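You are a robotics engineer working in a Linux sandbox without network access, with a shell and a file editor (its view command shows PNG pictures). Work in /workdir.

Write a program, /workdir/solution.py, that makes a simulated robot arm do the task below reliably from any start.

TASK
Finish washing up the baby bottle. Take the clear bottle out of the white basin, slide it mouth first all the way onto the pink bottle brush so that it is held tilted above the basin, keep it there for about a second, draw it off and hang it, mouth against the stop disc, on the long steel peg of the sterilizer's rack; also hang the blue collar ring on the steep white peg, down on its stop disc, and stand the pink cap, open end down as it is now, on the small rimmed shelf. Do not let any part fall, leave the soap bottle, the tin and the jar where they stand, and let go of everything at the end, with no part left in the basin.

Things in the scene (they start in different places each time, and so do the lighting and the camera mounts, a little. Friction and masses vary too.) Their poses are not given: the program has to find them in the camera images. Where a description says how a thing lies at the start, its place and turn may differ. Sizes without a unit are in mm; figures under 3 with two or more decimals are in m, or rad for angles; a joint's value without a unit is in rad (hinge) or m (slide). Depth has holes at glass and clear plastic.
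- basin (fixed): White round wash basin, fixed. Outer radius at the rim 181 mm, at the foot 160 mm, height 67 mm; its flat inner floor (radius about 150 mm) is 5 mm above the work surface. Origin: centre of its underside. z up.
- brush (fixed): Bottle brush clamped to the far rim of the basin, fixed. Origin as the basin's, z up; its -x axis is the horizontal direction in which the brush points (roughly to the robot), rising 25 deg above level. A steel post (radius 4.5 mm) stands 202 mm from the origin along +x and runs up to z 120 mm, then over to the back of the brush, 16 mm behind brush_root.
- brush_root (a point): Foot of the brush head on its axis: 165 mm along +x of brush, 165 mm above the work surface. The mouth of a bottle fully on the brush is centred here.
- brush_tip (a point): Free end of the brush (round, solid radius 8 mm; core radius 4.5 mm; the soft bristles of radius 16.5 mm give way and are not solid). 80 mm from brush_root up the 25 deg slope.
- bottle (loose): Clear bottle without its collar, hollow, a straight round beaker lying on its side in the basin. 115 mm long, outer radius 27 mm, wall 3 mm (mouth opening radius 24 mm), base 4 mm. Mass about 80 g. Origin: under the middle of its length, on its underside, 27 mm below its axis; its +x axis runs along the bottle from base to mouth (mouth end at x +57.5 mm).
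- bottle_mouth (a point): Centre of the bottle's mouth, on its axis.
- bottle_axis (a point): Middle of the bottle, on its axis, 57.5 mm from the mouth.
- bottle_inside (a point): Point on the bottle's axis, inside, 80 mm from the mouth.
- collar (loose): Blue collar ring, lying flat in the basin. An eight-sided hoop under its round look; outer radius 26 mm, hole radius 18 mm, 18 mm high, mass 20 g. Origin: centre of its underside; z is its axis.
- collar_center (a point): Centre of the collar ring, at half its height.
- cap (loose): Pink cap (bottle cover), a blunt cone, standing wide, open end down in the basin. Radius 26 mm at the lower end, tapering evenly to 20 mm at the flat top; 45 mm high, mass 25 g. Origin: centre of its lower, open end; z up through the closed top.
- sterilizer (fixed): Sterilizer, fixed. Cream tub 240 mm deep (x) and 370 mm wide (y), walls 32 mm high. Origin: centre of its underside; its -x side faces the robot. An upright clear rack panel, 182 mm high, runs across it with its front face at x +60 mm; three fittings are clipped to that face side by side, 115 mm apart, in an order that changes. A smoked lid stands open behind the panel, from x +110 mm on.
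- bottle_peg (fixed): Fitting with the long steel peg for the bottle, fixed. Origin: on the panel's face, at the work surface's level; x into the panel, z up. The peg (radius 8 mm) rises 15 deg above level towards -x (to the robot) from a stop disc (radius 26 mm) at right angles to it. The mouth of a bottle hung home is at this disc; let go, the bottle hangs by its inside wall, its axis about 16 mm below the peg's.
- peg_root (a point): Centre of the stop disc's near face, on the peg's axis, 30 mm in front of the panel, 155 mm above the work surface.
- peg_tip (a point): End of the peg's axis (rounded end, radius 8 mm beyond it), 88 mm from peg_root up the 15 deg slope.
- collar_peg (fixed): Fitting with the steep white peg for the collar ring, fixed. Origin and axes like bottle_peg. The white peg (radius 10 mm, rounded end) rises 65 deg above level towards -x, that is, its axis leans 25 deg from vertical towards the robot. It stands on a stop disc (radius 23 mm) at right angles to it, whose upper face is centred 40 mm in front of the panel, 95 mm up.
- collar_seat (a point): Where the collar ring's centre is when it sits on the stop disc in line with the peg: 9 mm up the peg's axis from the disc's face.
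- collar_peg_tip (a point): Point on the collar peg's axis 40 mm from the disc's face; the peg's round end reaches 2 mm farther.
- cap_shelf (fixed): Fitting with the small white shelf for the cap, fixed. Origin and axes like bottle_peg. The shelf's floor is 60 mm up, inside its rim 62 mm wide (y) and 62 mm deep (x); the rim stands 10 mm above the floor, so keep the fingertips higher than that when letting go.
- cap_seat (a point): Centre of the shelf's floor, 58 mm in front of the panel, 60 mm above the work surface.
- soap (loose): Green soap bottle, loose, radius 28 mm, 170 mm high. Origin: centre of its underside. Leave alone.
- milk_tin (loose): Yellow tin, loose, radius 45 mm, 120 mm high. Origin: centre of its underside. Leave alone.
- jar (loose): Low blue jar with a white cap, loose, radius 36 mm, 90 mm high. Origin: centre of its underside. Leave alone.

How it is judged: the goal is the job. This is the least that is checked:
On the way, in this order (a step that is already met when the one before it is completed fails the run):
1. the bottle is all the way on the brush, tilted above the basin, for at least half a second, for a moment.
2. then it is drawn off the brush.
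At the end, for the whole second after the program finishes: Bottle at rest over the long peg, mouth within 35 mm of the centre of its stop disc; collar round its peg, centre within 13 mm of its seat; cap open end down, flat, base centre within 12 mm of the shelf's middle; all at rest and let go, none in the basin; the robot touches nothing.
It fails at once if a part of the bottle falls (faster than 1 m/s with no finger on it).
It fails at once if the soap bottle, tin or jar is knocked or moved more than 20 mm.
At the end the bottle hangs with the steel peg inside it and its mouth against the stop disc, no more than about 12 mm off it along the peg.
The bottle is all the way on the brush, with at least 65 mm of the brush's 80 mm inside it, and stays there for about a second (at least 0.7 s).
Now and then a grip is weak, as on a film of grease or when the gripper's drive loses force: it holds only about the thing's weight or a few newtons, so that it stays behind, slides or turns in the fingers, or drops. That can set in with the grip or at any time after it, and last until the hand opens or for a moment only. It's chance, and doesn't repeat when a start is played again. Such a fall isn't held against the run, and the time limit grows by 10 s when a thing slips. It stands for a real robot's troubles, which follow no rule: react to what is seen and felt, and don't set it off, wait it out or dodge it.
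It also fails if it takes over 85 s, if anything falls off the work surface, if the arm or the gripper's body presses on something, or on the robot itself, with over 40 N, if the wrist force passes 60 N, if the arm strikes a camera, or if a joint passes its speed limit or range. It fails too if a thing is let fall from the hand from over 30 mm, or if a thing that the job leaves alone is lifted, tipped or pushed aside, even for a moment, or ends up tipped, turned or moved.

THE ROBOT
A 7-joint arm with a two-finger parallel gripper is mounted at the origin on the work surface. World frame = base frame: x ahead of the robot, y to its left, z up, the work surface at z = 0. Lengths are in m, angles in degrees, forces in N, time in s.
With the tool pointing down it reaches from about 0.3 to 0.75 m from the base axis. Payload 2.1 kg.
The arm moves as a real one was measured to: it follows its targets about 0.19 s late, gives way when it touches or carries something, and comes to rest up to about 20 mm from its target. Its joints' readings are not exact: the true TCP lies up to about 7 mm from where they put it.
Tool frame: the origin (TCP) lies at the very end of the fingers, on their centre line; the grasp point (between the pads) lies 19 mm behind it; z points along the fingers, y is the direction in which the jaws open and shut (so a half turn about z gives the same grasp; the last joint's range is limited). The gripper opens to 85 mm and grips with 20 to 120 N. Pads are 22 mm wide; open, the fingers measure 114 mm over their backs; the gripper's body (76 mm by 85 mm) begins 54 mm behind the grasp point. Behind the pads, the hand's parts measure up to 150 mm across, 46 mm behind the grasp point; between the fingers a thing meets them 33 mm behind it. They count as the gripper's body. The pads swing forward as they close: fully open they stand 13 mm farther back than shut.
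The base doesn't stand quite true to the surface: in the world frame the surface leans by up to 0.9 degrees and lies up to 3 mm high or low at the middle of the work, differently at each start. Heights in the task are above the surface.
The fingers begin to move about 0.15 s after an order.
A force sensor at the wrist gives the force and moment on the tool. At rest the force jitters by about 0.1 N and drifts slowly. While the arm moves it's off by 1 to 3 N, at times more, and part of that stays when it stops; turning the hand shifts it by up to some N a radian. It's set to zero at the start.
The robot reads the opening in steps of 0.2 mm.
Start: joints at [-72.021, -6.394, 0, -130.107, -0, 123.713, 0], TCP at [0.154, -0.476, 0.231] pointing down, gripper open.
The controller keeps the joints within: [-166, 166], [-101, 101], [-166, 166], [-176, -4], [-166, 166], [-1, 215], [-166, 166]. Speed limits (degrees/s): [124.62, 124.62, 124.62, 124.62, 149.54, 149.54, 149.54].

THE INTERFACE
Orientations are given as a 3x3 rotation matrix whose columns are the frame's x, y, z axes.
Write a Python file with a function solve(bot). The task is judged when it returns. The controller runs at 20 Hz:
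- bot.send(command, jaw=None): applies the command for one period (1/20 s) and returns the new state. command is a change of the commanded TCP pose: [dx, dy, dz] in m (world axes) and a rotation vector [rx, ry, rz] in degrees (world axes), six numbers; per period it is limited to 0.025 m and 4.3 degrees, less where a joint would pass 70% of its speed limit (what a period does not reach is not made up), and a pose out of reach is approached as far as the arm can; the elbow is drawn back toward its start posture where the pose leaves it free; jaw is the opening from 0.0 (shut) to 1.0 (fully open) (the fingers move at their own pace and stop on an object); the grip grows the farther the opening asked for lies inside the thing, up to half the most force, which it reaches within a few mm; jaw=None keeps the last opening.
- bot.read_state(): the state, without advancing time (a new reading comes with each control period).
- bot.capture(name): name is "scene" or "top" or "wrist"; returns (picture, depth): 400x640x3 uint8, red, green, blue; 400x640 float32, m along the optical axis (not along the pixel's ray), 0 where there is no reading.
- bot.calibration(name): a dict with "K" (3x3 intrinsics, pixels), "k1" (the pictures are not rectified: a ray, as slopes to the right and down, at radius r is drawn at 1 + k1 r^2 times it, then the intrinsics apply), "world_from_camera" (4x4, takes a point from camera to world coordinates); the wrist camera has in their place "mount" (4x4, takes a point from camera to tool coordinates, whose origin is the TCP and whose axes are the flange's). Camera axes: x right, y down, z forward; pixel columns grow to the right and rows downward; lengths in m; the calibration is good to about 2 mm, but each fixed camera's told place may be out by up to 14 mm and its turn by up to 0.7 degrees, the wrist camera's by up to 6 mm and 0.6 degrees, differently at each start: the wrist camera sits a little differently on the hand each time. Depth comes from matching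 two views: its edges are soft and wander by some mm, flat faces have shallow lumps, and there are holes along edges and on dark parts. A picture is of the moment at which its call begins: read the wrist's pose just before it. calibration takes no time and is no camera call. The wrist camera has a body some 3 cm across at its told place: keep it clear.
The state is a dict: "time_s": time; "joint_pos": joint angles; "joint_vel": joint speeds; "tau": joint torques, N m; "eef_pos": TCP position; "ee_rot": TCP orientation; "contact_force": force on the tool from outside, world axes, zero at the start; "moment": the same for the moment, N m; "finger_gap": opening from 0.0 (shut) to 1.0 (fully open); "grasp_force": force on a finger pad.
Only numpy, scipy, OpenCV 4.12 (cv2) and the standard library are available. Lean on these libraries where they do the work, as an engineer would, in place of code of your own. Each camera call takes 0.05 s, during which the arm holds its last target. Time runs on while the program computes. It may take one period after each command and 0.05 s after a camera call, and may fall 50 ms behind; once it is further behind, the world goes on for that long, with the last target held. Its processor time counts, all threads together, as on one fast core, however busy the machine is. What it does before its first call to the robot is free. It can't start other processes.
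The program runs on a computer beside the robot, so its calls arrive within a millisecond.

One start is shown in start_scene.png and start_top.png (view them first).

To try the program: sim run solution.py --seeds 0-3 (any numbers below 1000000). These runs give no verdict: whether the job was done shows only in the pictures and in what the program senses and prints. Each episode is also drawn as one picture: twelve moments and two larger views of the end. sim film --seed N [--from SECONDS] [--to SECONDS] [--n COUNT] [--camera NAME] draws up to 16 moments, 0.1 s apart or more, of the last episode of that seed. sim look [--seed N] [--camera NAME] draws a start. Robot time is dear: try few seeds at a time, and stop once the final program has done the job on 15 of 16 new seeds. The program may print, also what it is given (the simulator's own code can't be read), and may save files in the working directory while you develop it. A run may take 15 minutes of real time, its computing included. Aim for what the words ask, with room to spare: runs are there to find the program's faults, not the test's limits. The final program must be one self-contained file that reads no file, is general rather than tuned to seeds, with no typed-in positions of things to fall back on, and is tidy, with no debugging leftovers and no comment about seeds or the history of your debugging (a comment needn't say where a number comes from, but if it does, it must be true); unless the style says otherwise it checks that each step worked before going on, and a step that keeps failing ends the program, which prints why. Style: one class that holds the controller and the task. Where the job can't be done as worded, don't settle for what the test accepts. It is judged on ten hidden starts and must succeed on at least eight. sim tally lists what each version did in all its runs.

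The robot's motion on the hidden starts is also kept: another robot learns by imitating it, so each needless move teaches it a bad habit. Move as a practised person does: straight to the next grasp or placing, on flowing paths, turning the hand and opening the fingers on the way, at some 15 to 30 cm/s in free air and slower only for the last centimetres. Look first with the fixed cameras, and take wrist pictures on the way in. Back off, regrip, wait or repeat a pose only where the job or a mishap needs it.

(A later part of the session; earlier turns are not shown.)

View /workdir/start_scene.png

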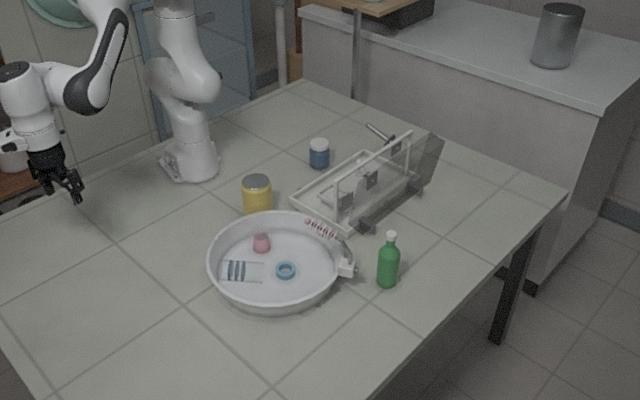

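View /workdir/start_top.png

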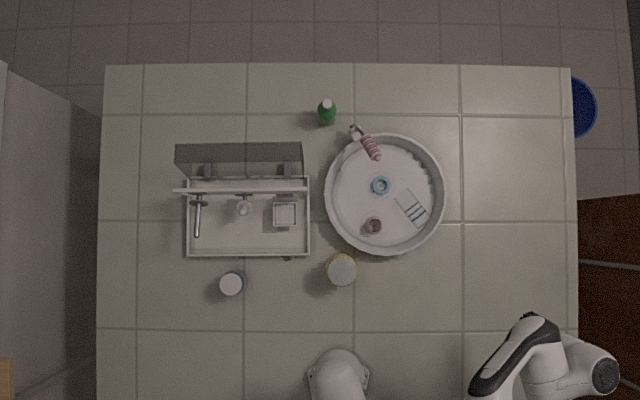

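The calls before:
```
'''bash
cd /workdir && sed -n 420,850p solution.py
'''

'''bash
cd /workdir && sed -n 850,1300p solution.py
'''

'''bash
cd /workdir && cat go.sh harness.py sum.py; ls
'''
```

```text
    def is_seated(self, name):
        (centre, axis), (home, home_axis, out) = self.parts[name], self.seat(name)
        miss = centre - home
        return (miss @ out < 0.008 and np.linalg.norm(miss) < 0.014
                and angle_between(axis, home_axis) < (7 if name == "cap" else 14))

    def see_at_seat(self, view, name):
        found = self.fit_part(view, name, *self.seat(name)[:2], self.rack[:3, :3], [0.01, 0.01, 0.005, 5, 5, 5])
        if found:
            self.parts[name] = found.centre, found.axis
        return found is not None and self.is_seated(name)

    # -------------------------------------------------------------- recovery

    def recover(self, name):
        """After a failed step: end with the part either firmly in the hand, or let go and located."""
        if self.held:
            self.reassess_hold()
        if self.held:
            if not self.needs_new_grip():
                self.leave_lane()
                return
            self.set_down()
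        else:
            self.open_fingers(WORK_GAP - 0.008)
            self.leave_lane()
        self.locate(name)

    def reassess_hold(self):
        """Let the fingers settle, and see whether and how the part is still between them."""
        held = self.held
        for _ in range(5):
            self.step()
        view = self.look()
        tool = view.tool
        guesses = [(to_world(tool, held.centre + slide * Z),
                    tool[:3, :3] @ Rotation.from_euler("y", turn, degrees=True).apply(held.axis))
                   for turn, slide in product((0, -35, 35), (0, 0.012))]
        slack = [0.015, 0, 0.015, 0, 20, 0]
        found = self.fit_part(view, held.name, *guesses[0], tool[:3, :3], slack)
        if not found or found.misfit > 1.1:
            found = self.best_fit(view, held.name, guesses, tool[:3, :3], slack)
        if found and to_local(tool, found.centre)[2] > 0.015:
            found = None
        if self.finger_gap() < 0.030 or not (found or self.state["grasp_force"] > WEAK_GRIP):
            self.held = None
            return
        if found:
            held.centre, held.axis = to_local(tool, found.centre), found.axis @ tool[:3, :3]
        held.loose = held.loose or not found
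        held.gap = self.finger_gap()

    def leave_lane(self):
        if self.lanes:
            self.depart(self.lanes[-1][2] - self.goal_pose()[:3])

    def set_down(self):
        """Put the held part on a free spot of the basin's floor, as near to its usual way up as the hand can."""
        name, here = self.held.name, self.goal_pose()
        if here[2] > 0.09:
            self.leave_lane()
        slopes = [slope for rest in RESTING_SLOPES[name] for slope in (rest, 180 - rest)]
        pitches = wrap(np.array(slopes) - self.held_slope())
        pitch = np.clip(pitches[np.argmax(np.abs(pitches) <= max(65, np.abs(pitches).min()))], -45, 45)
        floor = self.basin[2, 3] + BASIN_FLOOR
        below = here[:3] + hand_rotation(here) @ self.held.centre
        spots = [below] + [to_world(self.basin, np.array([x, y, 0]))
                           for x, y in product(np.linspace(-0.075, 0.075, 5), repeat=2)]
        bearing = heading(self.basin[:3, 3])
        poses = []
        for spot, yaw in product(spots, np.r_[here[3], bearing + np.arange(-90, 91, 45)]):
            if np.linalg.norm(spot[:2] - self.basin[:2, 3]) < 0.12:
                axis = direction(yaw, self.held_slope() + pitch)
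                poses.append(self.carrying_pose(np.r_[spot[:2], floor + resting_height(name, axis)], axis, yaw))
        poses = np.array(poses)
        cost = self.awkwardness(poses, name) + 300 * np.linalg.norm(poses[:, :2] - here[:2], axis=1)
        goal = poses[np.argmin(cost + 0.5 * np.abs(poses[:, 3] - here[3]))]
        self.route(goal, np.clip(here[2] - goal[2], 0.02, 0.05) * Z, 0.015, name)
        self.arrive(Z, TOUCH_FORCE)
        if self.gap_to(goal) > 0.022:
            raise RuntimeError("it met something on the way down")
        self.release()

    def locate(self, name):
        """Find a part that is not in the hand: where it was left, or else from higher up."""
        self.follow()
        view = self.look()
        centre, axis = self.parts[name]
        found = self.fit_part(view, name, centre, axis, np.eye(3), [0.01, 0.01, 0.005, 5, 5, 10])
        if found and found.misfit < 1.2 and np.linalg.norm(found.centre - centre) < 0.015:
            self.parts[name] = found.centre, found.axis
            return
        self.parts[name] = -Z, Z
        places = [self.state["eef_pos"], self.basin[:3, 3], to_world(self.rack, -0.15 * X)]
        for _ in range(5):
            if not places:
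                break
            place = places.pop(0)
            bearing = heading(place)
            lookout = np.r_[np.clip(np.hypot(*place[:2]), 0.36, 0.65) * direction(bearing, 0) + 0.26 * Z, bearing, 0, 0]
            self.route(lookout, -0.002 * Z, 0.001, name)
            self.follow()
            view = self.look()
            if self.search(view, name):
                return
            hints = self.find_spots(view, name)[:1] + self.find_spots(self.look("top"), name)[:1]
            places = [spot for spot in hints if np.linalg.norm(spot[:2] - lookout[:2]) > 0.06][:1] + places
        raise RuntimeError("it is nowhere to be seen")

    def search(self, view, name):
        """Look for the part on the floors, at its place on the rack and, for the bottle, on the brush."""
        free = [0.02, 0.02, 0.008, 15, 15, 25]
        guesses = [self.seat(name)[:2]]
        if name == "bottle":
            hanging = BRUSH_ROOT + 0.045 * BRUSH_AXIS + 0.018 * direction(180, -65)
            guesses.append((to_world(self.basin, hanging), -self.basin[:3, :3] @ BRUSH_AXIS))
        fits = [self.best_fit(view, name, guesses, np.eye(3), free)]
        for spot in self.find_spots(view, name)[:2]:
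            lying = self.fit_resting(view, name, spot, self.floor_near(view, spot))
            fits.append(lying and self.fit_part(view, name, lying.centre, lying.axis, np.eye(3), free))
        found = min(filter(None, fits), key=lambda fit: fit.misfit, default=None)
        if found:
            self.parts[name] = found.centre, found.axis * (np.sign(found.axis[2]) if name == "collar" else 1)
        return found is not None

    def way_off(self, name, usual):
        """First move with a part just gripped: along the brush or peg if it hangs on one."""
        centre, _ = self.parts[name]
        rods = [(self.rack, COLLAR_ROOT + self.slots["collar"] * Y, COLLAR_AXIS, 0.040)] if name == "collar" else []
        if name == "bottle":
            rods = [(self.basin, BRUSH_ROOT, BRUSH_AXIS, BRUSH_LENGTH),
                    (self.rack, PEG_ROOT + self.slots["bottle"] * Y, PEG_AXIS, PEG_LENGTH)]
        half = SHAPE[name][0]
        for fixture, root, axis, length in rods:
            if rod_distance(to_local(fixture, centre[None]), root, axis, length + half, 0.024)[0] < 0:
                return to_world(fixture, root + (length + half + 0.025) * axis) - centre
        return usual

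    # -------------------------------------------------------------- planning

    def held_slope(self):
        """Slope that the held part's axis has when the hand's pitch is zero."""
        return np.degrees(np.arctan2(-self.held.axis[2], self.held.axis[0]))

    @staticmethod
    def fits_rack(name, slope_in_hand):
        low, high = PLACING_PITCH[name]
        return low <= wrap(PLACED_SLOPE[name] - slope_in_hand) <= high

    def carrying_pose(self, centre, axis, yaw):
        """Hand pose that brings the held part to a centre and axis."""
        slope = np.degrees(np.arctan2(axis[2], axis @ direction(yaw, 0)))
        pose = np.r_[centre, yaw, wrap(slope - self.held_slope()), 0]
        return pose - translation(hand_rotation(pose) @ self.held.centre)

    def grasp_pose(self, name, angles):
        centre, axis = self.parts[name]
        if name == "bottle":
            centre, beyond = centre + BOTTLE_BALANCE * axis, 0.012
        else:
            beyond = {"collar": 0.0035, "cap": 0.005}[name] if abs(axis[2]) > 0.7 else 0.008
        pose = np.r_[centre, angles]
        return pose + translation((beyond + TIP_SETBACK) * hand_rotation(pose)[:, 2])

    def choose_grasp(self, name):
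        """Hand angles that leave it room, suit the way on, and need little turning."""
        centre, axis = self.parts[name]
        bearing = heading(centre)
        stances = []
        if abs(axis[2]) > 0.7:
            for yaw in bearing + np.arange(-120, 121, 10):
                ahead, left = axis @ direction(yaw, 0), axis @ direction(yaw + 90, 0)
                slope = np.degrees(np.arccos(ahead)) * np.sign(axis[2])
                stances.append((yaw, -np.degrees(np.arctan(left / axis[2])), slope))
        else:
            for flip, roll in product((0, 180), (0, -10, 10)):
                stances.append((bearing + wrap(heading(axis) + flip - bearing), roll,
                                180 - slope_of(axis) if flip else slope_of(axis)))
        poses, misheld = [], []
        for yaw, roll, slope in stances:
            pitches = [pitch for pitch in wrap(slope - np.array(HOLDING_SLOPES[name])) if abs(pitch) <= 45]
            for pitch in pitches or (-45, -35, 35, 45):
                poses.append(self.grasp_pose(name, [yaw, pitch, roll]))
                misheld.append(abs(wrap(slope - pitch - HOLDING_SLOPES[name][0])))
        poses = np.array(poses)
        now, onward = self.goal_pose()[3], heading((self.basin if name == "bottle" else self.rack)[:3, 0])
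        yaw, roll = poses[:, 3], poses[:, 5]
        cost = self.awkwardness(poses, name) + 3 * np.array(misheld) + 2 * np.abs(roll)
        return poses[np.argmin(cost + 0.5 * np.abs(yaw - now) + 0.8 * np.abs(yaw - onward)), 3:]

    def awkwardness(self, poses, name):
        """Cost of hand poses that are close to things or to the ends of the arm's range."""
        above = poses - np.pad(0.05 * hand_rotation(poses)[:, :, 2], ((0, 0), (0, 3)))
        room = np.minimum(self.clearance(poses, name), self.clearance(above, name))
        strain = np.maximum(np.abs(self.wrist_reach(poses) - 0.47) - 0.21, 0)
        twist = np.abs(wrap(poses[:, 3] - heading(poses.T))) - 160
        return 6000 * (np.maximum(0.020 - room, 0) + 3 * np.maximum(-room, 0) + strain) + 100 * np.maximum(twist, 0)

    @staticmethod
    def wrist_reach(poses):
        """Distance from the shoulder to the middle of the wrist, which the elbow's range limits."""
        along = hand_rotation(poses)[:, :, 2]
        outward = poses[:, :3] * [1, 1, 0]
        outward -= along * np.sum(outward * along, axis=1, keepdims=True)
        outward /= np.linalg.norm(outward, axis=1, keepdims=True)
        return np.linalg.norm(poses[:, :3] - TOOL * along - LINKS[6][0] * outward - LINKS[0][1] * Z, axis=1)

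    def hand_spheres(self):
        """Rows of x, y, z, radius in the tool frame that cover the hand, wrist, camera and any held part."""
        half = (self.held.gap if self.held else WORK_GAP) / 2
        spheres = [[0, 0, -0.105, 0.043], [0, 0, -0.145, 0.043], [0, 0, -0.200, 0.048], [0.05, 0.05, -0.200, 0.040],
                   [0, 0, -0.270, 0.060], [*self.mount[:3, 3], 0.025], [-0.055, -0.010, -0.160, 0.025]]
        for side in (1, -1):
            spheres += [[0, side * (half + 0.005), -0.016, 0.011], [0, side * (half + 0.006), -0.034, 0.012],
                        [0, side * (0.8 * half + 0.020), -0.055, 0.017], [0, side * (half / 2 + 0.035), -0.072, 0.019],
                        [0, side * 0.035, -0.095, 0.025]]
        if self.held:
            length, radius, _ = SHAPE[self.held.name]
            reach = max(length - 0.018, 0)
            spheres += [[*(self.held.centre + along * self.held.axis), radius + 0.003]
                        for along in np.linspace(-reach, reach, 1 + round(reach / 0.012))]
        return np.array(spheres)

    def clearance(self, poses, ignore):
        """For each hand pose, the distance to the nearest thing but the part named by ignore."""
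        spheres = self.hand_spheres()
        points = poses[:, None, :3] + spheres[:, :3] @ hand_rotation(poses).transpose(0, 2, 1)
        p = points.reshape(-1, 3)
        at_basin, at_rack = to_local(self.basin, p), to_local(self.rack, p)
        distances = [basin_distance(at_basin), box_distance(at_basin, [0.17, -0.02, 0], [0.225, 0.02, 0.165]),
                     rack_distance(at_rack, self.slots), box_distance(at_rack, GLAZING[0], [0.05, 0.19, 0.185]),
                     box_distance(at_rack, GLAZING[0] + 0.05 * X, GLAZING[1])]
        distances += [cone_distance(p, foot, Z, height, radius, radius) - 0.010
                      for foot, height, radius in self.bystanders]
        distances += [cone_distance(p, *pose, *SHAPE[name]) for name, pose in self.parts.items() if name != ignore]
        room = np.minimum.reduce(distances).reshape(points.shape[:2])
        bulky = spheres[:, 2] < -0.05
        room[:, bulky] = np.minimum(room[:, bulky], points[:, bulky, 2] - BASIN_FLOOR)
        return (room - spheres[:, 3]).min(axis=1)

    def route(self, goal, run_in, slow_length, name):
        """Plan the lowest clear arc to goal + run_in, then a straight run to the goal with a slow end.

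        Returns the times at which the hand leaves, arrives overhead and starts the run-in.
        """
        start, entry = self.goal_pose(), goal + translation(run_in)
        leave = max([self.clock + 0.23] + [stroke[1] for stroke in self.strokes])
        ends = np.array([start, entry])
        room_at_ends = self.clearance(ends, name) - 0.004
        toward_base = -unit(np.r_[start[:2] + entry[:2], 0])
        best = None
        for rise, swing, late in ARCS:
            strokes, times = self.arc(start, entry, leave, ends[:, 2].max() + rise, late, swing * toward_base)
            moments = np.linspace(leave, times.approach, 30)
            path = start + sum(np.outer(stroke_progress(stroke, moments), stroke[3]) for stroke in strokes)
            from_ends = np.linalg.norm(path[:, None, :3] - ends[:, :3], axis=2)
            wanted = np.minimum((room_at_ends + 0.15 * from_ends).min(axis=1), 0.028)
            spare = (self.clearance(path, name) - wanted).min()
            if best is None or spare > min(best[0] + 0.002, 0):
                best = spare, strokes, times
            if spare > 0:
                break
        _, strokes, times = best
        share = slow_length / np.linalg.norm(run_in)
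        slow = times.approach + (1 - share) * np.linalg.norm(run_in) / APPROACH_SPEED
        self.strokes += strokes + [(times.approach, slow, 0.45, translation((share - 1) * run_in)),
                                   (slow, slow + slow_length / TOUCH_SPEED, 0.25, translation(-share * run_in))]
        self.lanes.append((times.approach, np.inf, entry[:3]))
        return times

    @staticmethod
    def arc(start, end, leave, height, late, swing):
        """Overlapping strokes up, across and down; late delays the way across, swing bows it sideways."""
        up = translation(swing + (height - start[2]) * Z)
        down = translation((end[2] - height) * Z - swing)
        across = end - start - up - down
        rising, falling = (max(np.linalg.norm(move) / LIFT_SPEED, 0.01) for move in (up, down))
        crossing = max(np.linalg.norm(across[:3]) / TRAVEL_SPEED, np.linalg.norm(across[3:]) / TURN_SPEED, 0.1)
        begin = leave + max(0.2, late * rising)
        approach = begin + crossing + max(0.2, late * falling)
        strokes = [(leave, leave + rising, 0.45, up), (begin, begin + crossing, 0.6, across),
                   (approach - falling, approach, 0.45, down)]
        return strokes, SimpleNamespace(leave=leave, arrive=begin + crossing, approach=approach)

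    # --------------------------------------------------------------- control

    def tool_frame(self):
        return frame(self.state["eef_pos"], self.state["ee_rot"])

    def finger_gap(self):
        return self.state["finger_gap"] * FULL_GAP

    def measured_pose(self):
        yaw, roll, tilt = Rotation.from_matrix(self.state["ee_rot"] * [1, -1, -1]).as_euler("ZXY", degrees=True)
        bearing = heading(self.state["eef_pos"])
        return np.r_[self.state["eef_pos"], bearing + wrap(yaw - bearing), -tilt, roll]

    def gap_to(self, pose):
        return np.linalg.norm(pose[:3] - self.state["eef_pos"])

    def goal_pose(self):
        return self.origin + sum(stroke[3] for stroke in self.strokes)

    def reference(self, moment):
        return self.origin + sum(stroke_progress(stroke, moment) * stroke[3] for stroke in self.strokes)

    def depart(self, offset):
        """Start a straight move out; whatever is planned next flows on from it."""
        begin = self.clock + 0.2
        end = begin + max(np.linalg.norm(offset) / APPROACH_SPEED, 0.05)
        self.lanes = [(-np.inf, end, self.goal_pose()[:3] + offset)]
        self.strokes.append((begin, end, 0.4, translation(offset)))

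    def steer(self, goal):
        """Bend the motion under way so that it ends at a corrected goal."""
        change = goal - self.goal_pose()
        duration = max(np.linalg.norm(change[:3]) / 0.08, np.linalg.norm(change[3:]) / 30, 0.1)
        self.strokes.append((self.clock + 0.1, self.clock + 0.1 + duration, 0.2, change))
        self.lanes = [(begin, end, point + change[:3] * (end == np.inf)) for begin, end, point in self.lanes]

    def halt(self):
        """Drop the planned motion and stay where the hand is."""
        self.origin, self.strokes = self.measured_pose(), []
        self.trail = [(self.state["time_s"], self.origin)]

    def brake(self):
        """Drop the planned motion and slow down to a stop, keeping in mind the lane that the hand is in."""
        self.lanes = [(-np.inf, np.inf, point) for begin, end, point in self.lanes if begin <= self.clock <= end]
        pose = self.reference(self.clock)
        velocity = (self.reference(self.clock + 0.01) - pose) / 0.01
        self.origin, self.strokes = pose - velocity, [(self.clock - 1, self.clock + 0.1, 0.2, 1.1 * velocity)]

    def plan_end(self):
        return max([self.clock] + [end + ramp / 2 for _, end, ramp, _ in self.strokes])

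    def follow(self, until=None):
        """Move on to a time on the plan's clock, or until the hand is at the plan's end."""
        until = self.plan_end() + LAG if until is None else until
        while self.clock < until - PERIOD / 2:
            self.watched_step()

    def arrive(self, resisting, force):
        """Finish the plan, or stop as soon as the force along a direction has grown by the given amount."""
        goal, end = self.goal_pose(), self.plan_end()
        forces = []
        while self.clock < end or (self.gap_to(goal) > 0.004 and self.clock < end + 0.3):
            self.watched_step()
            forces.append(self.state["contact_force"] @ resisting)
            if forces[-1] - np.median(forces[:8]) > force:
                self.halt()
                return

    def glance(self, moment):
        """Wrist picture on the move. The target stands still for it, so it is sent a little ahead."""
        self.follow(moment - PERIOD)
        self.step(lead=PERIOD / 2)
        return self.look()

    def watched_step(self):
        """A step that reacts to a grip giving way and to a force that lasts."""
        before = self.state["contact_force"]
        self.step()
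        held = self.held
        if held:
            held.weak_for = held.weak_for + PERIOD if self.state["grasp_force"] < WEAK_GRIP else 0.0
            if self.finger_gap() < held.gap - 0.005:
                held.loose = True
                raise RuntimeError("it slipped in the fingers")
            if held.weak_for and not held.loose and self.needs_new_grip():
                raise RuntimeError("the grip has gone weak")
        force = np.linalg.norm(self.state["contact_force"])
        if force > CRASH_FORCE and force > np.linalg.norm(before) > CRASH_FORCE / 2 and self.strokes:
            self.halt()
            raise RuntimeError("the hand ran into something")

    def step(self, lead=0.0):
        """One control period: send the reference plus what it takes to make the arm keep to it."""
        self.state = self.bot.read_state()
        now = self.state["time_s"]
        jacobian, flange = jacobians(self.state["joint_pos"])
        inverse = jacobian.T @ np.linalg.inv(jacobian @ jacobian.T + 1e-5 * np.eye(6))
        coming = inverse @ pose_change(self.reference(self.clock + 0.05), self.reference(self.clock + 0.25)) / 0.2
        self.pace += 0.35 * (JOINT_SHARE / max(np.max(np.abs(coming) / JOINT_SPEEDS), JOINT_SHARE) - self.pace)
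        self.clock += self.pace * (min(now - self.trail[-1][0], PERIOD) + PERIOD)
        before, pose, after = (self.reference(self.clock + self.pace * (lead + dt)) for dt in (-PERIOD, 0, PERIOD))
        behind, ahead = pose_change(before, pose), pose_change(pose, after)
        times, poses = zip(*self.trail)
        due = np.array([np.interp(now + PERIOD / 2 - LAG, times, values) for values in np.transpose(poses)])
        error = pose_change(self.measured_pose(), due)

        elbow_drift = (np.eye(7) - inverse @ jacobian) @ np.radians(self.state["joint_vel"])
        rates = inverse @ (behind + ahead) / (2 * PERIOD) + elbow_drift
        self.leaning = np.clip(self.leaning + (rates + UNSTICK_GAIN * inverse @ error) * PERIOD / FRICTION_TRAVEL, -1, 1)
        torque = (JOINT_DAMPING + flange.T @ FLANGE_DAMPING @ flange) @ rates + JOINT_FRICTION * self.leaning
        give = jacobian @ np.linalg.solve(JOINT_STIFFNESS + flange.T @ FLANGE_STIFFNESS @ flange, torque)
        self.trim += TRIM_GAIN * PERIOD * error
        extra = give + self.trim + INERTIA_LEAD * (ahead - behind) / PERIOD ** 2

        # Stay inside the controller's limits, so that the commanded pose remains known.
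        position, rotation = self.commanded
        wanted = Rotation.from_rotvec(extra[3:]) * Rotation.from_matrix(hand_rotation(pose))
        change = np.r_[pose[:3] + extra[:3] - position, (wanted * rotation.inv()).as_rotvec()]
        change /= max(1, np.linalg.norm(change[:3]) / 0.024, np.linalg.norm(change[3:]) / np.radians(4.2),
                      np.max(np.abs(inverse @ change) / (0.6 * JOINT_SPEEDS * PERIOD)))
        self.commanded = position + change[:3], Rotation.from_rotvec(change[3:]) * rotation
        self.state = self.bot.send(np.r_[change[:3], np.degrees(change[3:])], jaw=self.opening / FULL_GAP)
        self.trail = self.trail[-8:] + [(self.state["time_s"], self.reference(self.clock))]

        going = [stroke for stroke in self.strokes if stroke[1] + stroke[2] / 2 > self.clock - PERIOD]
        self.origin = self.goal_pose() - sum(stroke[3] for stroke in going)
        self.strokes = going

    # --------------------------------------------------------------- cameras

    def prepare_lens(self, name):
        lens = dict(self.bot.calibration(name))
        pixels = np.mgrid[0:640, 0:400].T.astype(np.float32)
        drawn = ((pixels - lens["K"][:2, 2]) / np.diag(lens["K"])[:2]).astype(np.float32)
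        slopes = drawn
        for _ in range(5):
            slopes = drawn / (1 + lens["k1"] * (slopes[..., :1] ** 2 + slopes[..., 1:] ** 2))
        lens["rays"] = np.dstack([slopes, np.ones((400, 640))]).astype(np.float32)
        return lens

    def look(self, camera="wrist"):
        self.state = self.bot.read_state()
        tool = self.tool_frame()
        picture, depth = self.bot.capture(camera)
        view = SimpleNamespace(picture=picture, depth=depth, lens=self.lenses[camera], tool=tool,
                               camera=tool @ self.mount if camera == "wrist" else self.top_camera)
        view.points = self.cloud(view, np.s_[::2, ::2])
```

```text
        view.points = self.cloud(view, np.s_[::2, ::2])
        spread = cv2.morphologyEx(depth, cv2.MORPH_GRADIENT, np.ones((3, 3), np.uint8))[::2, ::2]
        usable = (depth[::2, ::2] > 0) & (spread < 0.035 * depth[::2, ::2])
        if camera == "wrist":
            usable &= (view.points - tool[:3, 3]) @ tool[:3, 2] > 0.025
        view.surface = view.points[usable]
        return view

    @staticmethod
    def cloud(view, window):
        return cv2.transform(view.lens["rays"][window] * view.depth[window][..., None], view.camera[:3])

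    @staticmethod
    def project(lens, camera, points):
        seen = to_local(camera, points)
        slopes = seen[:, :2] / np.maximum(seen[:, 2:], 0.01)
        slopes = slopes * (1 + lens["k1"] * np.sum(slopes ** 2, axis=1, keepdims=True))
        return slopes * np.diag(lens["K"])[:2] + lens["K"][:2, 2]

    def calibrate_mount(self):
        """Correct the wrist camera's aim, then shift it until the open fingertips are drawn where they are seen."""
        self.mount[:3, :3] = Rotation.from_rotvec(CAMERA_AIM, degrees=True).as_matrix() @ self.mount[:3, :3]
        view = self.look()
        grey = cv2.GaussianBlur(cv2.cvtColor(view.picture, cv2.COLOR_RGB2GRAY).astype(np.float32), (0, 0), 0.8)
        rightward, downward = cv2.Sobel(grey, -1, 1, 0), cv2.Sobel(grey, -1, 0, 1)
        near = (view.depth > 0) & (view.depth < 0.2)

        def peak(values):
            i = np.clip(values.argmax(), 1, len(values) - 2)
            before, top, after = values[i - 1:i + 2]
            return i + np.clip(0.5 * (before - after) / (before - 2 * top + after - 1e-6), -1, 1)

        def tip_edge(side, shift):
            ends = np.array([[x, side * FULL_GAP / 2, -OPEN_SETBACK] for x in (-PAD_HALF_WIDTH, PAD_HALF_WIDTH)])
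            return self.project(view.lens, self.mount, ends - shift)

        edges = {}
        for side in (1, -1):
            u, v = tip_edge(side, 0)[0].astype(int)
            top = v - 30 + np.argmax(near[v - 30:v + 60, u - 45:u + 45].sum(axis=1) > 6)
            columns = u - 45 + np.flatnonzero(near[top + 14:top + 24, u - 45:u + 45].any(axis=0))
            if not len(columns):
                raise RuntimeError("the wrist camera does not see the fingertips")
            inner = columns.max() if side > 0 else columns.min()
            inner = inner - 9 + peak(side * rightward[top + 14:top + 24, inner - 9:inner + 10].mean(axis=0))
            column = round(inner - 6 * side)
            edges[side] = inner, top + 18.5, top - 9 + peak(-downward[top - 9:top + 10, column - 2:column + 3].mean(1))

        def misfit(shift):
            result = []
            for side, (inner, row, top) in edges.items():
                us, vs = tip_edge(side, shift).T
                result += [np.interp(row, vs, us) - inner, vs[0] - top]
            return result

        shift = least_squares(misfit, np.zeros(3), x_scale=0.001).x
        if np.abs(shift).max() < 0.014:
            self.mount[:3, 3] += shift

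    # -------------------------------------------------------------- fixtures

    def survey(self):
        """First layout of everything, from the top camera."""
        view = self.look("top")
        points = view.points[view.depth[::2, ::2] > 0]
        reach = np.hypot(points[:, 0], points[:, 1])
        table = thin(points[(points[:, 0] > 0.2) & (reach < 0.8) & (np.abs(points[:, 2]) < 0.05)], 2000)
        basis = np.c_[table[:, :2], np.ones(len(table))]
        plane = least_squares(lambda c: basis @ c - table[:, 2], np.zeros(3), loss="cauchy", f_scale=0.004).x
        levelling = Rotation.from_rotvec([-plane[1], plane[0], 0]).as_matrix()
        view.camera = self.top_camera = frame(-plane[2] * Z, levelling) @ self.top_camera

        points = self.cloud(view, np.s_[:, :])[view.depth > 0]
        points = points[(points[:, 0] > 0.15) & (points[:, 0] < 0.95) & (np.abs(points[:, 1]) < 0.65)
                        & (points[:, 2] > 0.02) & (points[:, 2] < 0.25)].astype(float)
        points = points[np.linalg.norm(points[:, :2] - self.state["eef_pos"][:2], axis=1) > 0.12]
        self.find_basin(view, points)
        points = points[np.linalg.norm(points[:, :2] - self.basin[:2, 3], axis=1) > 0.195]
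        self.find_rack(points)
        self.find_bystanders(points)
        for name in SHAPE:
            spots = [spot for spot in self.find_spots(view, name)
                     if np.linalg.norm(spot[:2] - self.basin[:2, 3]) < 0.16]
            if not spots:
                raise RuntimeError(f"the {name} is not seen in the basin")
            self.parts[name] = np.r_[spots[0][:2], BASIN_FLOOR + SHAPE[name][0]], Z
        found = self.fit_resting(view, "bottle", self.parts["bottle"][0], BASIN_FLOOR)
        if found is None:
            raise RuntimeError("the bottle's outline is not clear")
        self.parts["bottle"] = found.centre, found.axis

    @staticmethod
    def plan_view(points, cell):
        """Occupancy grid of points seen from above, and the coordinates of its first cell."""
        low = points[:, :2].min(axis=0) - 4 * cell
        cells = np.round((points[:, :2] - low) / cell).astype(int)
        grid = np.zeros(cells.max(axis=0) + 5, np.uint8)
        grid[tuple(cells.T)] = 1
        return grid, low, cells

    def find_basin(self, view, points):
        cell = 0.006
        grid, low, _ = self.plan_view(points[(points[:, 2] > 0.04) & (points[:, 2] < 0.075)], cell)
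        ring = np.abs(np.hypot(*np.mgrid[-32:33, -32:33]) * cell - 0.174) < 0.007
        votes = cv2.filter2D(grid.astype(np.float32), -1, ring.astype(np.float32) / ring.sum(),
                             borderType=cv2.BORDER_CONSTANT)
        centre = low + cell * np.array(np.unravel_index(votes.argmax(), votes.shape))
        head = points[(points[:, 2] > 0.15) & (np.linalg.norm(points[:, :2] - centre, axis=1) < 0.17)]
        if votes.max() < 0.35 or len(head) < 20:
            raise RuntimeError("the basin and its brush are not seen")
        rim = points[np.abs(points[:, 2] - 0.06) < 0.012]
        origin = self.register(rim, level_frame(np.r_[centre, 0], 0), rim_distance, 0.02, [0.01, 0.01, 0, 0, 0, 0])[:3, 3]

        # The head's colour places it more sharply than its depth does.
        zone = np.zeros(view.depth.shape, np.uint8)
        zone[tuple(np.round(self.project(view.lens, view.camera, head)).astype(int).T[::-1])] = 1
        zone = cv2.dilate(zone, disk(4)) > 0
        tint = self.tint(view.picture, "cap")[zone]
        weights = np.maximum(tint - (tint.min() + 0.3 * np.ptp(tint)), 0)
        ray = view.camera[:3, :3] @ np.average(view.lens["rays"][zone], axis=0, weights=weights)
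        height = (BRUSH_ROOT + BRUSH_LENGTH / 2 * BRUSH_AXIS)[2]
        middle = view.camera[:3, 3] + ray * (height - view.camera[2, 3]) / ray[2]
        self.basin = level_frame(origin, heading(middle - origin))

    def find_rack(self, points):
        high = points[(points[:, 2] > 0.16) & (points[:, 2] < 0.195)]
        lines = []
        for yaw in range(-60, 61):
            counts, edges = np.histogram(high @ direction(yaw, 0), 250, (0, 1))
            counts = np.convolve(counts, np.ones(3), "same")
            lines.append((counts.max(), yaw, edges[counts.argmax()] + 0.002))
        count, yaw, offset = max(lines)
        if count < 100:
            raise RuntimeError("the sterilizer's rack is not seen")
        along = np.sort(high[np.abs(high @ direction(yaw, 0) - offset) < 0.010] @ direction(yaw + 90, 0))
        along = along[np.abs(along - np.median(along)) < 0.23]
        middle = np.mean(np.percentile(along, [2, 98]))
        guess = level_frame((offset - 0.004) * direction(yaw, 0) + middle * direction(yaw + 90, 0), yaw)

        local = to_local(guess, points)
        front = local[np.abs(local[:, 0] + 0.065) < 0.035]
        heights = {y: np.percentile(np.r_[0, front[np.abs(front[:, 1] - y) < 0.035, 2]], 85)
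                   for y in (-SLOT_PITCH, 0, SLOT_PITCH)}
        self.slots = dict(zip(("cap", "collar", "bottle"), sorted(heights, key=heights.get)))
        self.rack = self.register(points, guess, lambda p: rack_distance(p, self.slots), 0.015,
                                  [0.01, 0.01, 0, 0, 0, 2])

    def find_bystanders(self, points):
        """Whatever else stands on the table, as upright cylinders."""
        at_rack = to_local(self.rack, points)
        points = points[(points[:, 2] > 0.05) & (box_distance(at_rack, [-0.18, -0.185, 0], [0.13, 0.185, 0.3]) > 0.012)]
        if not len(points):
            return
        grid, _, cells = self.plan_view(points, 0.008)
        count, labels = cv2.connectedComponents(grid)
        for label in range(1, count):
            blob = points[labels[tuple(cells.T)] == label]
            if len(blob) > 60:
                middle, radius = cv2.minEnclosingCircle(blob[:, :2].astype(np.float32) * 1000)
                self.bystanders.append((np.r_[middle, 0] / 1000, blob[:, 2].max(), radius / 1000 + 0.005))

    @staticmethod
    def nudge(slack, values):
        """Shift and rotation from fit values, in units of the slack's nonzero entries (3 lengths, 3 angles)."""
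        change = np.array(slack, float)
        change[change != 0] *= values
        return change[:3], cv2.Rodrigues(np.radians(change[3:]))[0]

    def register(self, points, guess, distance, gate, slack):
        """Frame, near the guess, in which the points within gate of a shape lie on it."""
        local = to_local(guess, thin(points, 5000))
        local = local[np.abs(distance(local)) < gate]
        if len(local) < 40:
            return guess
        raised = local[:, 2] > 0.02
        local = np.vstack([thin(local[raised], 500), thin(local[~raised], 150)])

        def misfit(values):
            shift, rotation = self.nudge(slack, values)
            return np.r_[distance((local - shift) @ rotation) / (gate / 5), values]

        values = least_squares(misfit, np.zeros(np.count_nonzero(slack)), loss="cauchy", max_nfev=7, xtol=0.01,
                               ftol=0.002).x
        return guess @ frame(*self.nudge(slack, values))

    def update_basin(self, view):
        before = self.basin
        if not self.layout_checked:
            rim = view.surface[np.abs(view.surface[:, 2] - 0.067) < 0.012]
            self.basin = self.register(rim, self.basin, rim_distance, 0.045, [0.03, 0.03, 0, 0, 0, 0])
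        self.basin = self.register(view.surface, self.basin, basin_and_floor_distance, 0.010,
                                   [0.005, 0.005, 0.005, 0, 0, 0])
        if not self.layout_checked:
            # What the top camera had wrong about the basin, it has wrong about everything.
            shift = self.basin[:3, 3] - before[:3, 3]
            self.rack, self.top_camera = (frame(shift, np.eye(3)) @ T for T in (self.rack, self.top_camera))
            self.parts = {name: (centre + shift, axis) for name, (centre, axis) in self.parts.items()}
            self.bystanders = [(foot + shift, height, radius) for foot, height, radius in self.bystanders]
            self.layout_checked = True

    def update_rack(self, view, name):
        """Fit the whole rack, then shift it to suit the one fitting that matters now."""
        points = view.surface[to_local(self.rack, view.surface)[:, 2] > 0.004]
        for other, pose in self.parts.items():
            points = points[part_distance(points, other, *pose) > 0.005]
        self.rack = self.register(points, self.rack, lambda p: rack_distance(p, self.slots), 0.015,
                                  [0.01, 0.01, 0.005, 0.5, 0.5, 0.7])
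        slot = self.slots[name] * Y
        nearby = points[(np.abs(to_local(self.rack, points)[:, 1] - slot[1]) < 0.045) & (points[:, 2] > 0.04)]
        if name != "bottle":
            self.rack = self.register(nearby, self.rack, lambda p: fitting_distance(p - slot, name), 0.006,
                                      [0.003, 0.003, 0.003, 0, 0, 0])

    # ----------------------------------------------------------------- parts

    @staticmethod
    def tint(picture, name):
        """How much pinker (cap) or bluer (collar, the bottle's marks) than most of the picture each pixel is."""
        red, green, blue = cv2.split(cv2.GaussianBlur(picture, (0, 0), 0.8).astype(np.float32) + 15)
        tint = np.log(red / green if name == "cap" else blue / red)
        return tint - np.median(tint[::4, ::4])

    def part_mask(self, view, name, window):
        """Pixels that look like the part: its colour, or for the clear bottle a wide hole in the depth."""
        if name == "bottle":
            holes = (view.depth[window] == 0).astype(np.uint8)
            return holes & cv2.dilate(cv2.morphologyEx(holes, cv2.MORPH_OPEN, disk(4)), disk(1))
        tint = self.tint(view.picture[window], name)
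        level = np.percentile(tint[tint > 0.04], 75) if np.any(tint > 0.04) else 1.0
        return (tint > max(level / 2, 0.035)).astype(np.uint8)

    def find_spots(self, view, name):
        """Places, the likeliest first, where something that looks like the part lies low on the table."""
        width = round(0.045 * view.lens["K"][0, 0] / view.camera[2, 3])
        if name == "bottle":
            holes = self.part_mask(view, name, np.s_[:, :]) & ~self.glazed(view, np.s_[:, :])
            score = cv2.blur(holes.astype(np.float32), (3 * width,) * 2) - 0.12
        else:
            high = (self.cloud(view, np.s_[:, :])[..., 2] > 0.075) & (view.depth > 0)
            tint = self.tint(view.picture, name)
            tint = (tint - cv2.blur(tint, (4 * width,) * 2)) * (1 - cv2.dilate(high.astype(np.uint8), disk(3)))
            score = cv2.blur(tint, (width, width)) - 0.02
        score = cv2.blur(score, (width, width) if name == "bottle" else (3, 3))
        peaks = np.argwhere((score > 0) & (score == cv2.dilate(score, np.ones((2 * width + 1,) * 2, np.uint8))))
        peaks = peaks[np.argsort(-score[tuple(peaks.T)])]
        rays = view.lens["rays"][tuple(peaks.T)] @ view.camera[:3, :3].T
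        return [view.camera[:3, 3] + ray * (0.025 - view.camera[2, 3]) / ray[2] for ray in rays if ray[2] < -0.2]

    def best_fit(self, view, name, guesses, basis, slack):
        fits = [self.fit_part(view, name, centre, axis, basis, slack) for centre, axis in guesses]
        return min(filter(None, fits), key=lambda fit: fit.misfit, default=None)

    def fit_resting(self, view, name, spot, floor):
        """Best fit among the ways in which the part can lie at a spot."""
        headings = range(0, 360 if name == "cap" else 180, 60)
        axes = [direction(yaw, slope) for slope in RESTING_SLOPES[name]
                for yaw in (headings if abs(slope) < 90 else [0])]
        guesses = [(np.r_[spot[:2], floor + resting_height(name, axis)], axis) for axis in axes]
        best = self.best_fit(view, name, guesses, np.eye(3), [0.02, 0.02, 0, 0, 0, 40])
        if best and name == "bottle":
            best.axis = self.toward_mouth(view, best.centre, best.axis)
        return best

    def toward_mouth(self, view, centre, axis):
        """The bottle's blue marks are in the half next to its base."""
        along = np.linspace(-0.04, 0.04, 41)
        pixels = self.project(view.lens, view.camera, centre + np.outer(along, axis)).astype(np.float32)
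        tint = cv2.blur(self.tint(view.picture, "bottle"), (5, 5))
        marks = cv2.remap(tint, pixels[None], None, cv2.INTER_LINEAR)[0]
        return -axis if marks @ along > 0 else axis

    def floor_near(self, view, spot):
        around = view.surface[np.abs(np.linalg.norm(view.surface[:, :2] - spot[:2], axis=1) - 0.045) < 0.012]
        return np.percentile(around[:, 2], 35) if len(around) > 100 else self.basin[2, 3] + BASIN_FLOOR

    def update_part(self, view, name):
        """Refine a loose part's pose; if it lies plainly on a floor, that fixes its height and slope."""
        centre, axis = self.parts[name]
        slope = min(RESTING_SLOPES[name], key=lambda rest: abs(rest - slope_of(axis)))
        lying = direction(heading(axis), slope)
        height = self.floor_near(view, centre) + resting_height(name, lying)
        if angle_between(axis, lying) < 8 and abs(height - centre[2]) < 0.012:
            centre, axis, slack = np.r_[centre[:2], height], lying, [0.02, 0.02, 0, 0, 0, 10 * (abs(slope) < 90)]
        else:
            slack = [0.02, 0.02, 0.005, 5, 5, 10]
        found = self.fit_part(view, name, centre, axis, np.eye(3), slack)
        if found:
            self.parts[name] = found.centre, found.axis
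        return found is not None

    def check_hold(self, view):
        """Measure how the part sits between the fingers."""
        held, tool = self.held, view.tool
        found = self.fit_part(view, held.name, to_world(tool, held.centre), tool[:3, :3] @ held.axis, tool[:3, :3],
                              [0.01, 0, 0.01, 0, 10, 0])
        if found is None:
            raise RuntimeError("it is not seen where it was in the fingers")
        held.centre, held.axis = to_local(tool, found.centre), found.axis @ tool[:3, :3]
        if self.needs_new_grip():
            raise RuntimeError("it has moved in the fingers")

    def needs_new_grip(self):
        """Over the basin any slip or lasting weakness does; nearer the rack it is safer to carry on and allow for it."""
        held = self.held
        centre, axis = held.as_gripped
        doubtful = (np.linalg.norm(held.centre - centre) > 0.007 or angle_between(held.axis, axis) > 9
                    or held.weak_for > 0.3)
        over_basin = np.linalg.norm(self.state["eef_pos"][:2] - self.basin[:2, 3]) < 0.18
        held.loose = held.loose or (doubtful and over_basin) or not self.fits_rack(held.name, self.held_slope())
        return held.loose

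    def silhouette(self, view, name, centre, axis):
        """Corners of the part's convex outline in the picture."""
        half, rear, front = SHAPE[name]
        first = unit(np.cross(axis, Y if abs(axis[1]) < 0.7 else X))
        turns = np.linspace(0, 2 * np.pi, 40, endpoint=False)
        circle = np.outer(np.cos(turns), first) + np.outer(np.sin(turns), np.cross(axis, first))
        rims = np.vstack([centre - half * axis + rear * circle, centre + half * axis + front * circle])
        pixels = self.project(view.lens, view.camera, rims)
        return pixels[cv2.convexHull(pixels.astype(np.float32), returnPoints=False)[:, 0]]

    @staticmethod
    def outside(polygon, pixels):
        """Signed distance of pixels from the nearest side of a convex polygon."""
        sides = np.roll(polygon, -1, axis=0) - polygon
        normals = sides[:, ::-1] * [1, -1] / (np.linalg.norm(sides, axis=1, keepdims=True) + 1e-9)
        return (pixels @ normals.T - np.sum(polygon * normals, axis=1)).max(axis=1)

    def glazed(self, view, window):
        """Pixels that look into the rack's clear panel or lid, where the depth has holes of its own."""
        rays = cv2.transform(view.lens["rays"][window], self.rack[:3, :3].T @ view.camera[:3, :3]) + 1e-9
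        low, high = ((corner - to_local(self.rack, view.camera[:3, 3])).astype(np.float32) / rays for corner in GLAZING)
        enter, leave = cv2.split(np.minimum(low, high)), cv2.split(np.maximum(low, high))
        return np.maximum.reduce(enter).clip(0) < np.minimum.reduce(leave)

    def observe(self, view, name, centre, axis):
        """What is seen of the part expected at a pose: its mask, unhidden outline and surface points. Or None."""
        distance = to_local(view.camera, centre)[2]
        if distance < 0.05:
            return None
        outline = self.silhouette(view, name, centre, axis)
        margin = 0.04 * view.lens["K"][0, 0] / max(distance, 0.3)
        low = np.clip(outline.min(axis=0) - margin, 0, [640, 400]).astype(int)
        high = np.clip(outline.max(axis=0) + margin, 0, [640, 400]).astype(int)
        if np.any(high - low < 12):
            return None
        window = np.s_[low[1]:high[1], low[0]:high[0]]
        depth, points = view.depth[window], self.cloud(view, window)
        in_hand = cv2.transform(points, np.linalg.inv(view.tool)[:3])
        hand = (in_hand[..., 2] < 0.002) & ((np.abs(in_hand[..., 1]) > self.finger_gap() / 2 - 0.003)
                                            | (in_hand[..., 2] < -0.055)) & (depth < 0.2)
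        if name == "bottle":
            along = np.clip((points - centre) @ axis, -SHAPE[name][0], SHAPE[name][0])
            in_front = depth < distance + along * (axis @ view.camera[:3, 2])
            hidden = ((depth > 0) & (hand | in_front)) | self.glazed(view, window)
        else:
            in_front = (points[..., 2] > centre[2] + resting_height(name, -axis) + 0.012) & (depth < distance)
            hidden = (depth > 0) & (hand | in_front)
        hidden[[0, -1]] = hidden[:, [0, -1]] = True
        hidden = cv2.dilate(hidden.astype(np.uint8), disk(2 if distance > 1 else 5))

        _, labels = cv2.connectedComponents(self.part_mask(view, name, window) & (1 - hidden))
        expected = self.filled(outline - low, 1 - hidden)
        overlap = np.bincount(labels[expected], minlength=2)[1:]
        if overlap.max() < max(0.15 * np.count_nonzero(expected), 25):
            return None
        mask = (labels == 1 + overlap.argmax()).astype(np.uint8)
        border = max(cv2.findContours(mask, cv2.RETR_EXTERNAL, cv2.CHAIN_APPROX_NONE)[0], key=len)[:, 0]
        hull = border[cv2.convexHull(border, returnPoints=False)[:, 0]]
        border = border[self.outside(hull, border) > -2]
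        border = border[cv2.dilate(hidden, disk(2))[border[:, 1], border[:, 0]] == 0]
        if len(border) < 20:
            return None
        surface = points[(cv2.erode(mask, disk(2)) > 0) & (depth > 0) & (distance < 1)]
        surface = surface[part_distance(surface, name, centre, axis) < 0.025]
        return SimpleNamespace(border=thin(border, 70) + low, surface=thin(surface, 70), corner=low, mask=mask > 0,
                               visible=1 - hidden, pixel_size=distance / view.lens["K"][0, 0])

    @staticmethod
    def filled(polygon, visible):
        return (cv2.fillConvexPoly(np.zeros_like(visible), np.round(polygon).astype(np.int32), 1) & visible) > 0

    def fit_part(self, view, name, centre, axis, basis, slack):
        """Pose, near the expected one, that suits the part's outline and depth; slack is along and about basis."""
        seen = self.observe(view, name, centre, axis)
        if seen is None:
            return None
        noise = max(0.001, 0.7 * seen.pixel_size)

        def pose(values):
            shift, rotation = self.nudge(slack, values)
            return centre + basis @ shift, basis @ rotation @ basis.T @ axis

        def errors(values):
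            at = pose(values)
            outline_error = (self.outside(self.silhouette(view, name, *at), seen.border) + 0.5) * seen.pixel_size
            return np.r_[outline_error, part_distance(seen.surface, name, *at)] / noise

        values = np.zeros(np.count_nonzero(slack))
        for loss in ("soft_l1", "cauchy"):
            values = least_squares(lambda v: np.r_[errors(v), v], values, loss=loss, max_nfev=8, xtol=0.01,
                                   ftol=0.005).x
        fitted = pose(values)
        drawn = self.filled(self.silhouette(view, name, *fitted) - seen.corner, seen.visible)
        match = np.count_nonzero(drawn & seen.mask) / np.count_nonzero(drawn | seen.mask)
        outline_error, depth_error = np.split(np.minimum(np.abs(errors(values)), 3), [len(seen.border)])
        misfit = (outline_error.mean() + np.median(depth_error)) / 2 if len(depth_error) else outline_error.mean()
        if misfit > 1.6 or match < (0.8 if name == "bottle" else 0.15) or np.abs(values).max() > 4:
            return None
        return SimpleNamespace(centre=fitted[0], axis=fitted[1], misfit=misfit, match=match)


def solve(bot):
    BottleWasher(bot).run()
```

```text
cd /workdir; cat solution.py harness.py $2 > dev.py; sim run dev.py --seeds $1 > o.txt; grep -v pkl o.txt; awk '/^seed/{s=$2;sub(":","",s)} /pkl/{printf "mv %s data/r_%d.pkl\n",$1,s}' o.txt | sh

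import pickle, time, os, copy
class Logged(BottleWasher):
    def __init__(s,bot):
        s.L=[];s.V=[];s.E=[];super().__init__(bot)
    def note(s,*a): s.E.append('%.2f '%s.state['time_s']+' '.join(str(np.round(x,1)) if isinstance(x,(np.ndarray,float)) else str(x) for x in a))
    def snap(s):
        if s.V and 'parts' not in s.V[-1]: s.V[-1].update(parts=dict(s.parts),basin=s.basin,rack=s.rack,held=copy.copy(s.held),slots=s.slots,bystanders=s.bystanders,mount=s.mount)
    def step(s,lead=0.):
        s.snap();super().step(lead);s.L.append((s.trail[-1][1],s.state,s.trim.copy()))
    def look(s,camera='wrist'):
        s.snap();v=super().look(camera);s.V.append(dict(name=camera,state=s.state,picture=v.picture,depth=v.depth,camera=v.camera,tool=v.tool));return v
    def fit_part(s,view,name,c,a,*r):
        f=super().fit_part(view,name,c,a,*r)
        s.note('  fit',len(s.V)-1,name,*( ['d',(f.centre-c)*1000,'ang',float(angle_between(f.axis,a)),'mis',float(f.misfit),'match %.2f'%f.match] if f else [None]));return f
    def update_rack(s,v,n):
        a=s.seat(n)[0];super().update_rack(v,n);s.note('  rack',len(s.V)-1,(s.seat(n)[0]-a)*1000,'h',float((v.tool[2,3]-a[2])*1000))
    def update_basin(s,v):
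        a=to_world(s.basin,BRUSH_ROOT);super().update_basin(v);s.note('  basin',len(s.V)-1,(to_world(s.basin,BRUSH_ROOT)-a)*1000)
        if s.held and not s.strokes: s.tip(v)
    def tip(self, view):
        """Correct the brush's place from its pink tip, which shows through the bottle."""
        tip = to_world(self.basin, BRUSH_ROOT + BRUSH_LENGTH * BRUSH_AXIS)
        scale = view.lens["K"][0, 0] / to_local(view.camera, tip)[2]
        tint = self.tint(view.picture, "cap")
        width = round(0.011 * scale)
        score = cv2.blur(tint, (width, width)) - cv2.blur(tint, (3 * width, 3 * width))
        middle = np.round(self.project(view.lens, view.camera, tip[None])[0]).astype(int).tolist()
        near = cv2.circle(np.zeros(score.shape, np.uint8), middle, round(0.018 * scale), 1, -1)
        _, strength, _, (u, v) = cv2.minMaxLoc(score, near)
        self.strength = strength
        if strength > 0.08:
            ray = view.camera[:3, :3] @ view.lens["rays"][v, u]
            seen = view.camera[:3, 3] + ray * (tip[2] - view.camera[2, 3]) / ray[2]
            self.note('  BRUSH tip',(seen-tip)@self.basin[:3,:3]*1000,'%.2f'%strength,*self.err())

    def steer(s,g): s.goal=g;super().steer(g)
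    def err(s): e=s.measured_pose()-s.goal;return e[:3]*1000,e[3:],'F',s.state['contact_force']
    def grip(s,n):
        s.note('GRIP',n,s.goal[3:],'err',*s.err());super().grip(n);s.note(' gap',s.held.gap*1000,'force',float(s.state['grasp_force']),s.held.centre*1000)
    def release(s): s.note('RELEASE err',*s.err(),s.held.centre*1000,float(s.held_slope()));super().release()
    def see_at_seat(s,v,n):
        r=super().see_at_seat(v,n);c,a=s.parts[n];h=s.seat(n);s.note('SEAT',n,r,(c-h[0])@s.rack[:3,:3]*1000,'out',float((c-h[0])@h[2]*1000),'ang',float(angle_between(a,h[1])));return r
    def halt(s): s.note('halt');super().halt()
    def route(s,*a,**k):
        t=time.process_time();r=super().route(*a,**k);s.note('route %.0f ms'%((time.process_time()-t)*1000));return r
def solve(bot):
    w=Logged(bot)
    try: w.run()
    finally:
        if w.rack is not None and not w.held:
            R=[]
            for k in range(6):
                v=BottleWasher.look(w);f=BottleWasher.fit_part(w,v,'bottle',*w.parts['bottle'],np.eye(3),[.01,.01,.005,5,5,5])
                if f:R.append(np.r_[f.centre*1000,f.axis*57])
            if R:w.note('SEAT after-end spread of bottle pose',np.ptp(R,axis=0))
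        w.snap();fin=dict(top=bot.capture('top'),scene=bot.capture('scene'))
        f='/workdir/data/t_%d_%d.pkl'%(time.time()*1000,os.getpid())
        pickle.dump(dict(L=w.L,V=w.V[:36],E=w.E,cal={n:bot.calibration(n) for n in ('top','wrist','scene')},fin=fin),open(f,'wb'));print(f)
import sys,pickle,numpy as np
for n in sys.argv[1:]:
    d=pickle.load(open('data/r_%s.pkl'%n,'rb'));print('==',n)
    print('\n'.join(e for e in d['E'] if ('GRIP' in e or 'SEAT' in e or 'BRUSH' in e or 'RELEASE' in e or 'None' in e or 'gap' in e)and not e.startswith('0.')))
data
dev.py
ed.py
go.sh
harness.py
o.txt
off.py
pics
plant.py
probe.py
probe2.py
reg.py
show.py
simtask.py
solution.py
start_scene.png
start_top.png
sum.py
t1.py
t10.py
t11.py
t12.py
t13.py
t14.py
t14b.py
t15.py
t16.py
t17.py
t18.py
t19.py
t2.py
t20.py
t21.py
t22.py
t23.py
t24.py
t25.py
t3.py
t4.py
t5.py
t6.py
t7.py
t8.py
t9.py
util.py
```

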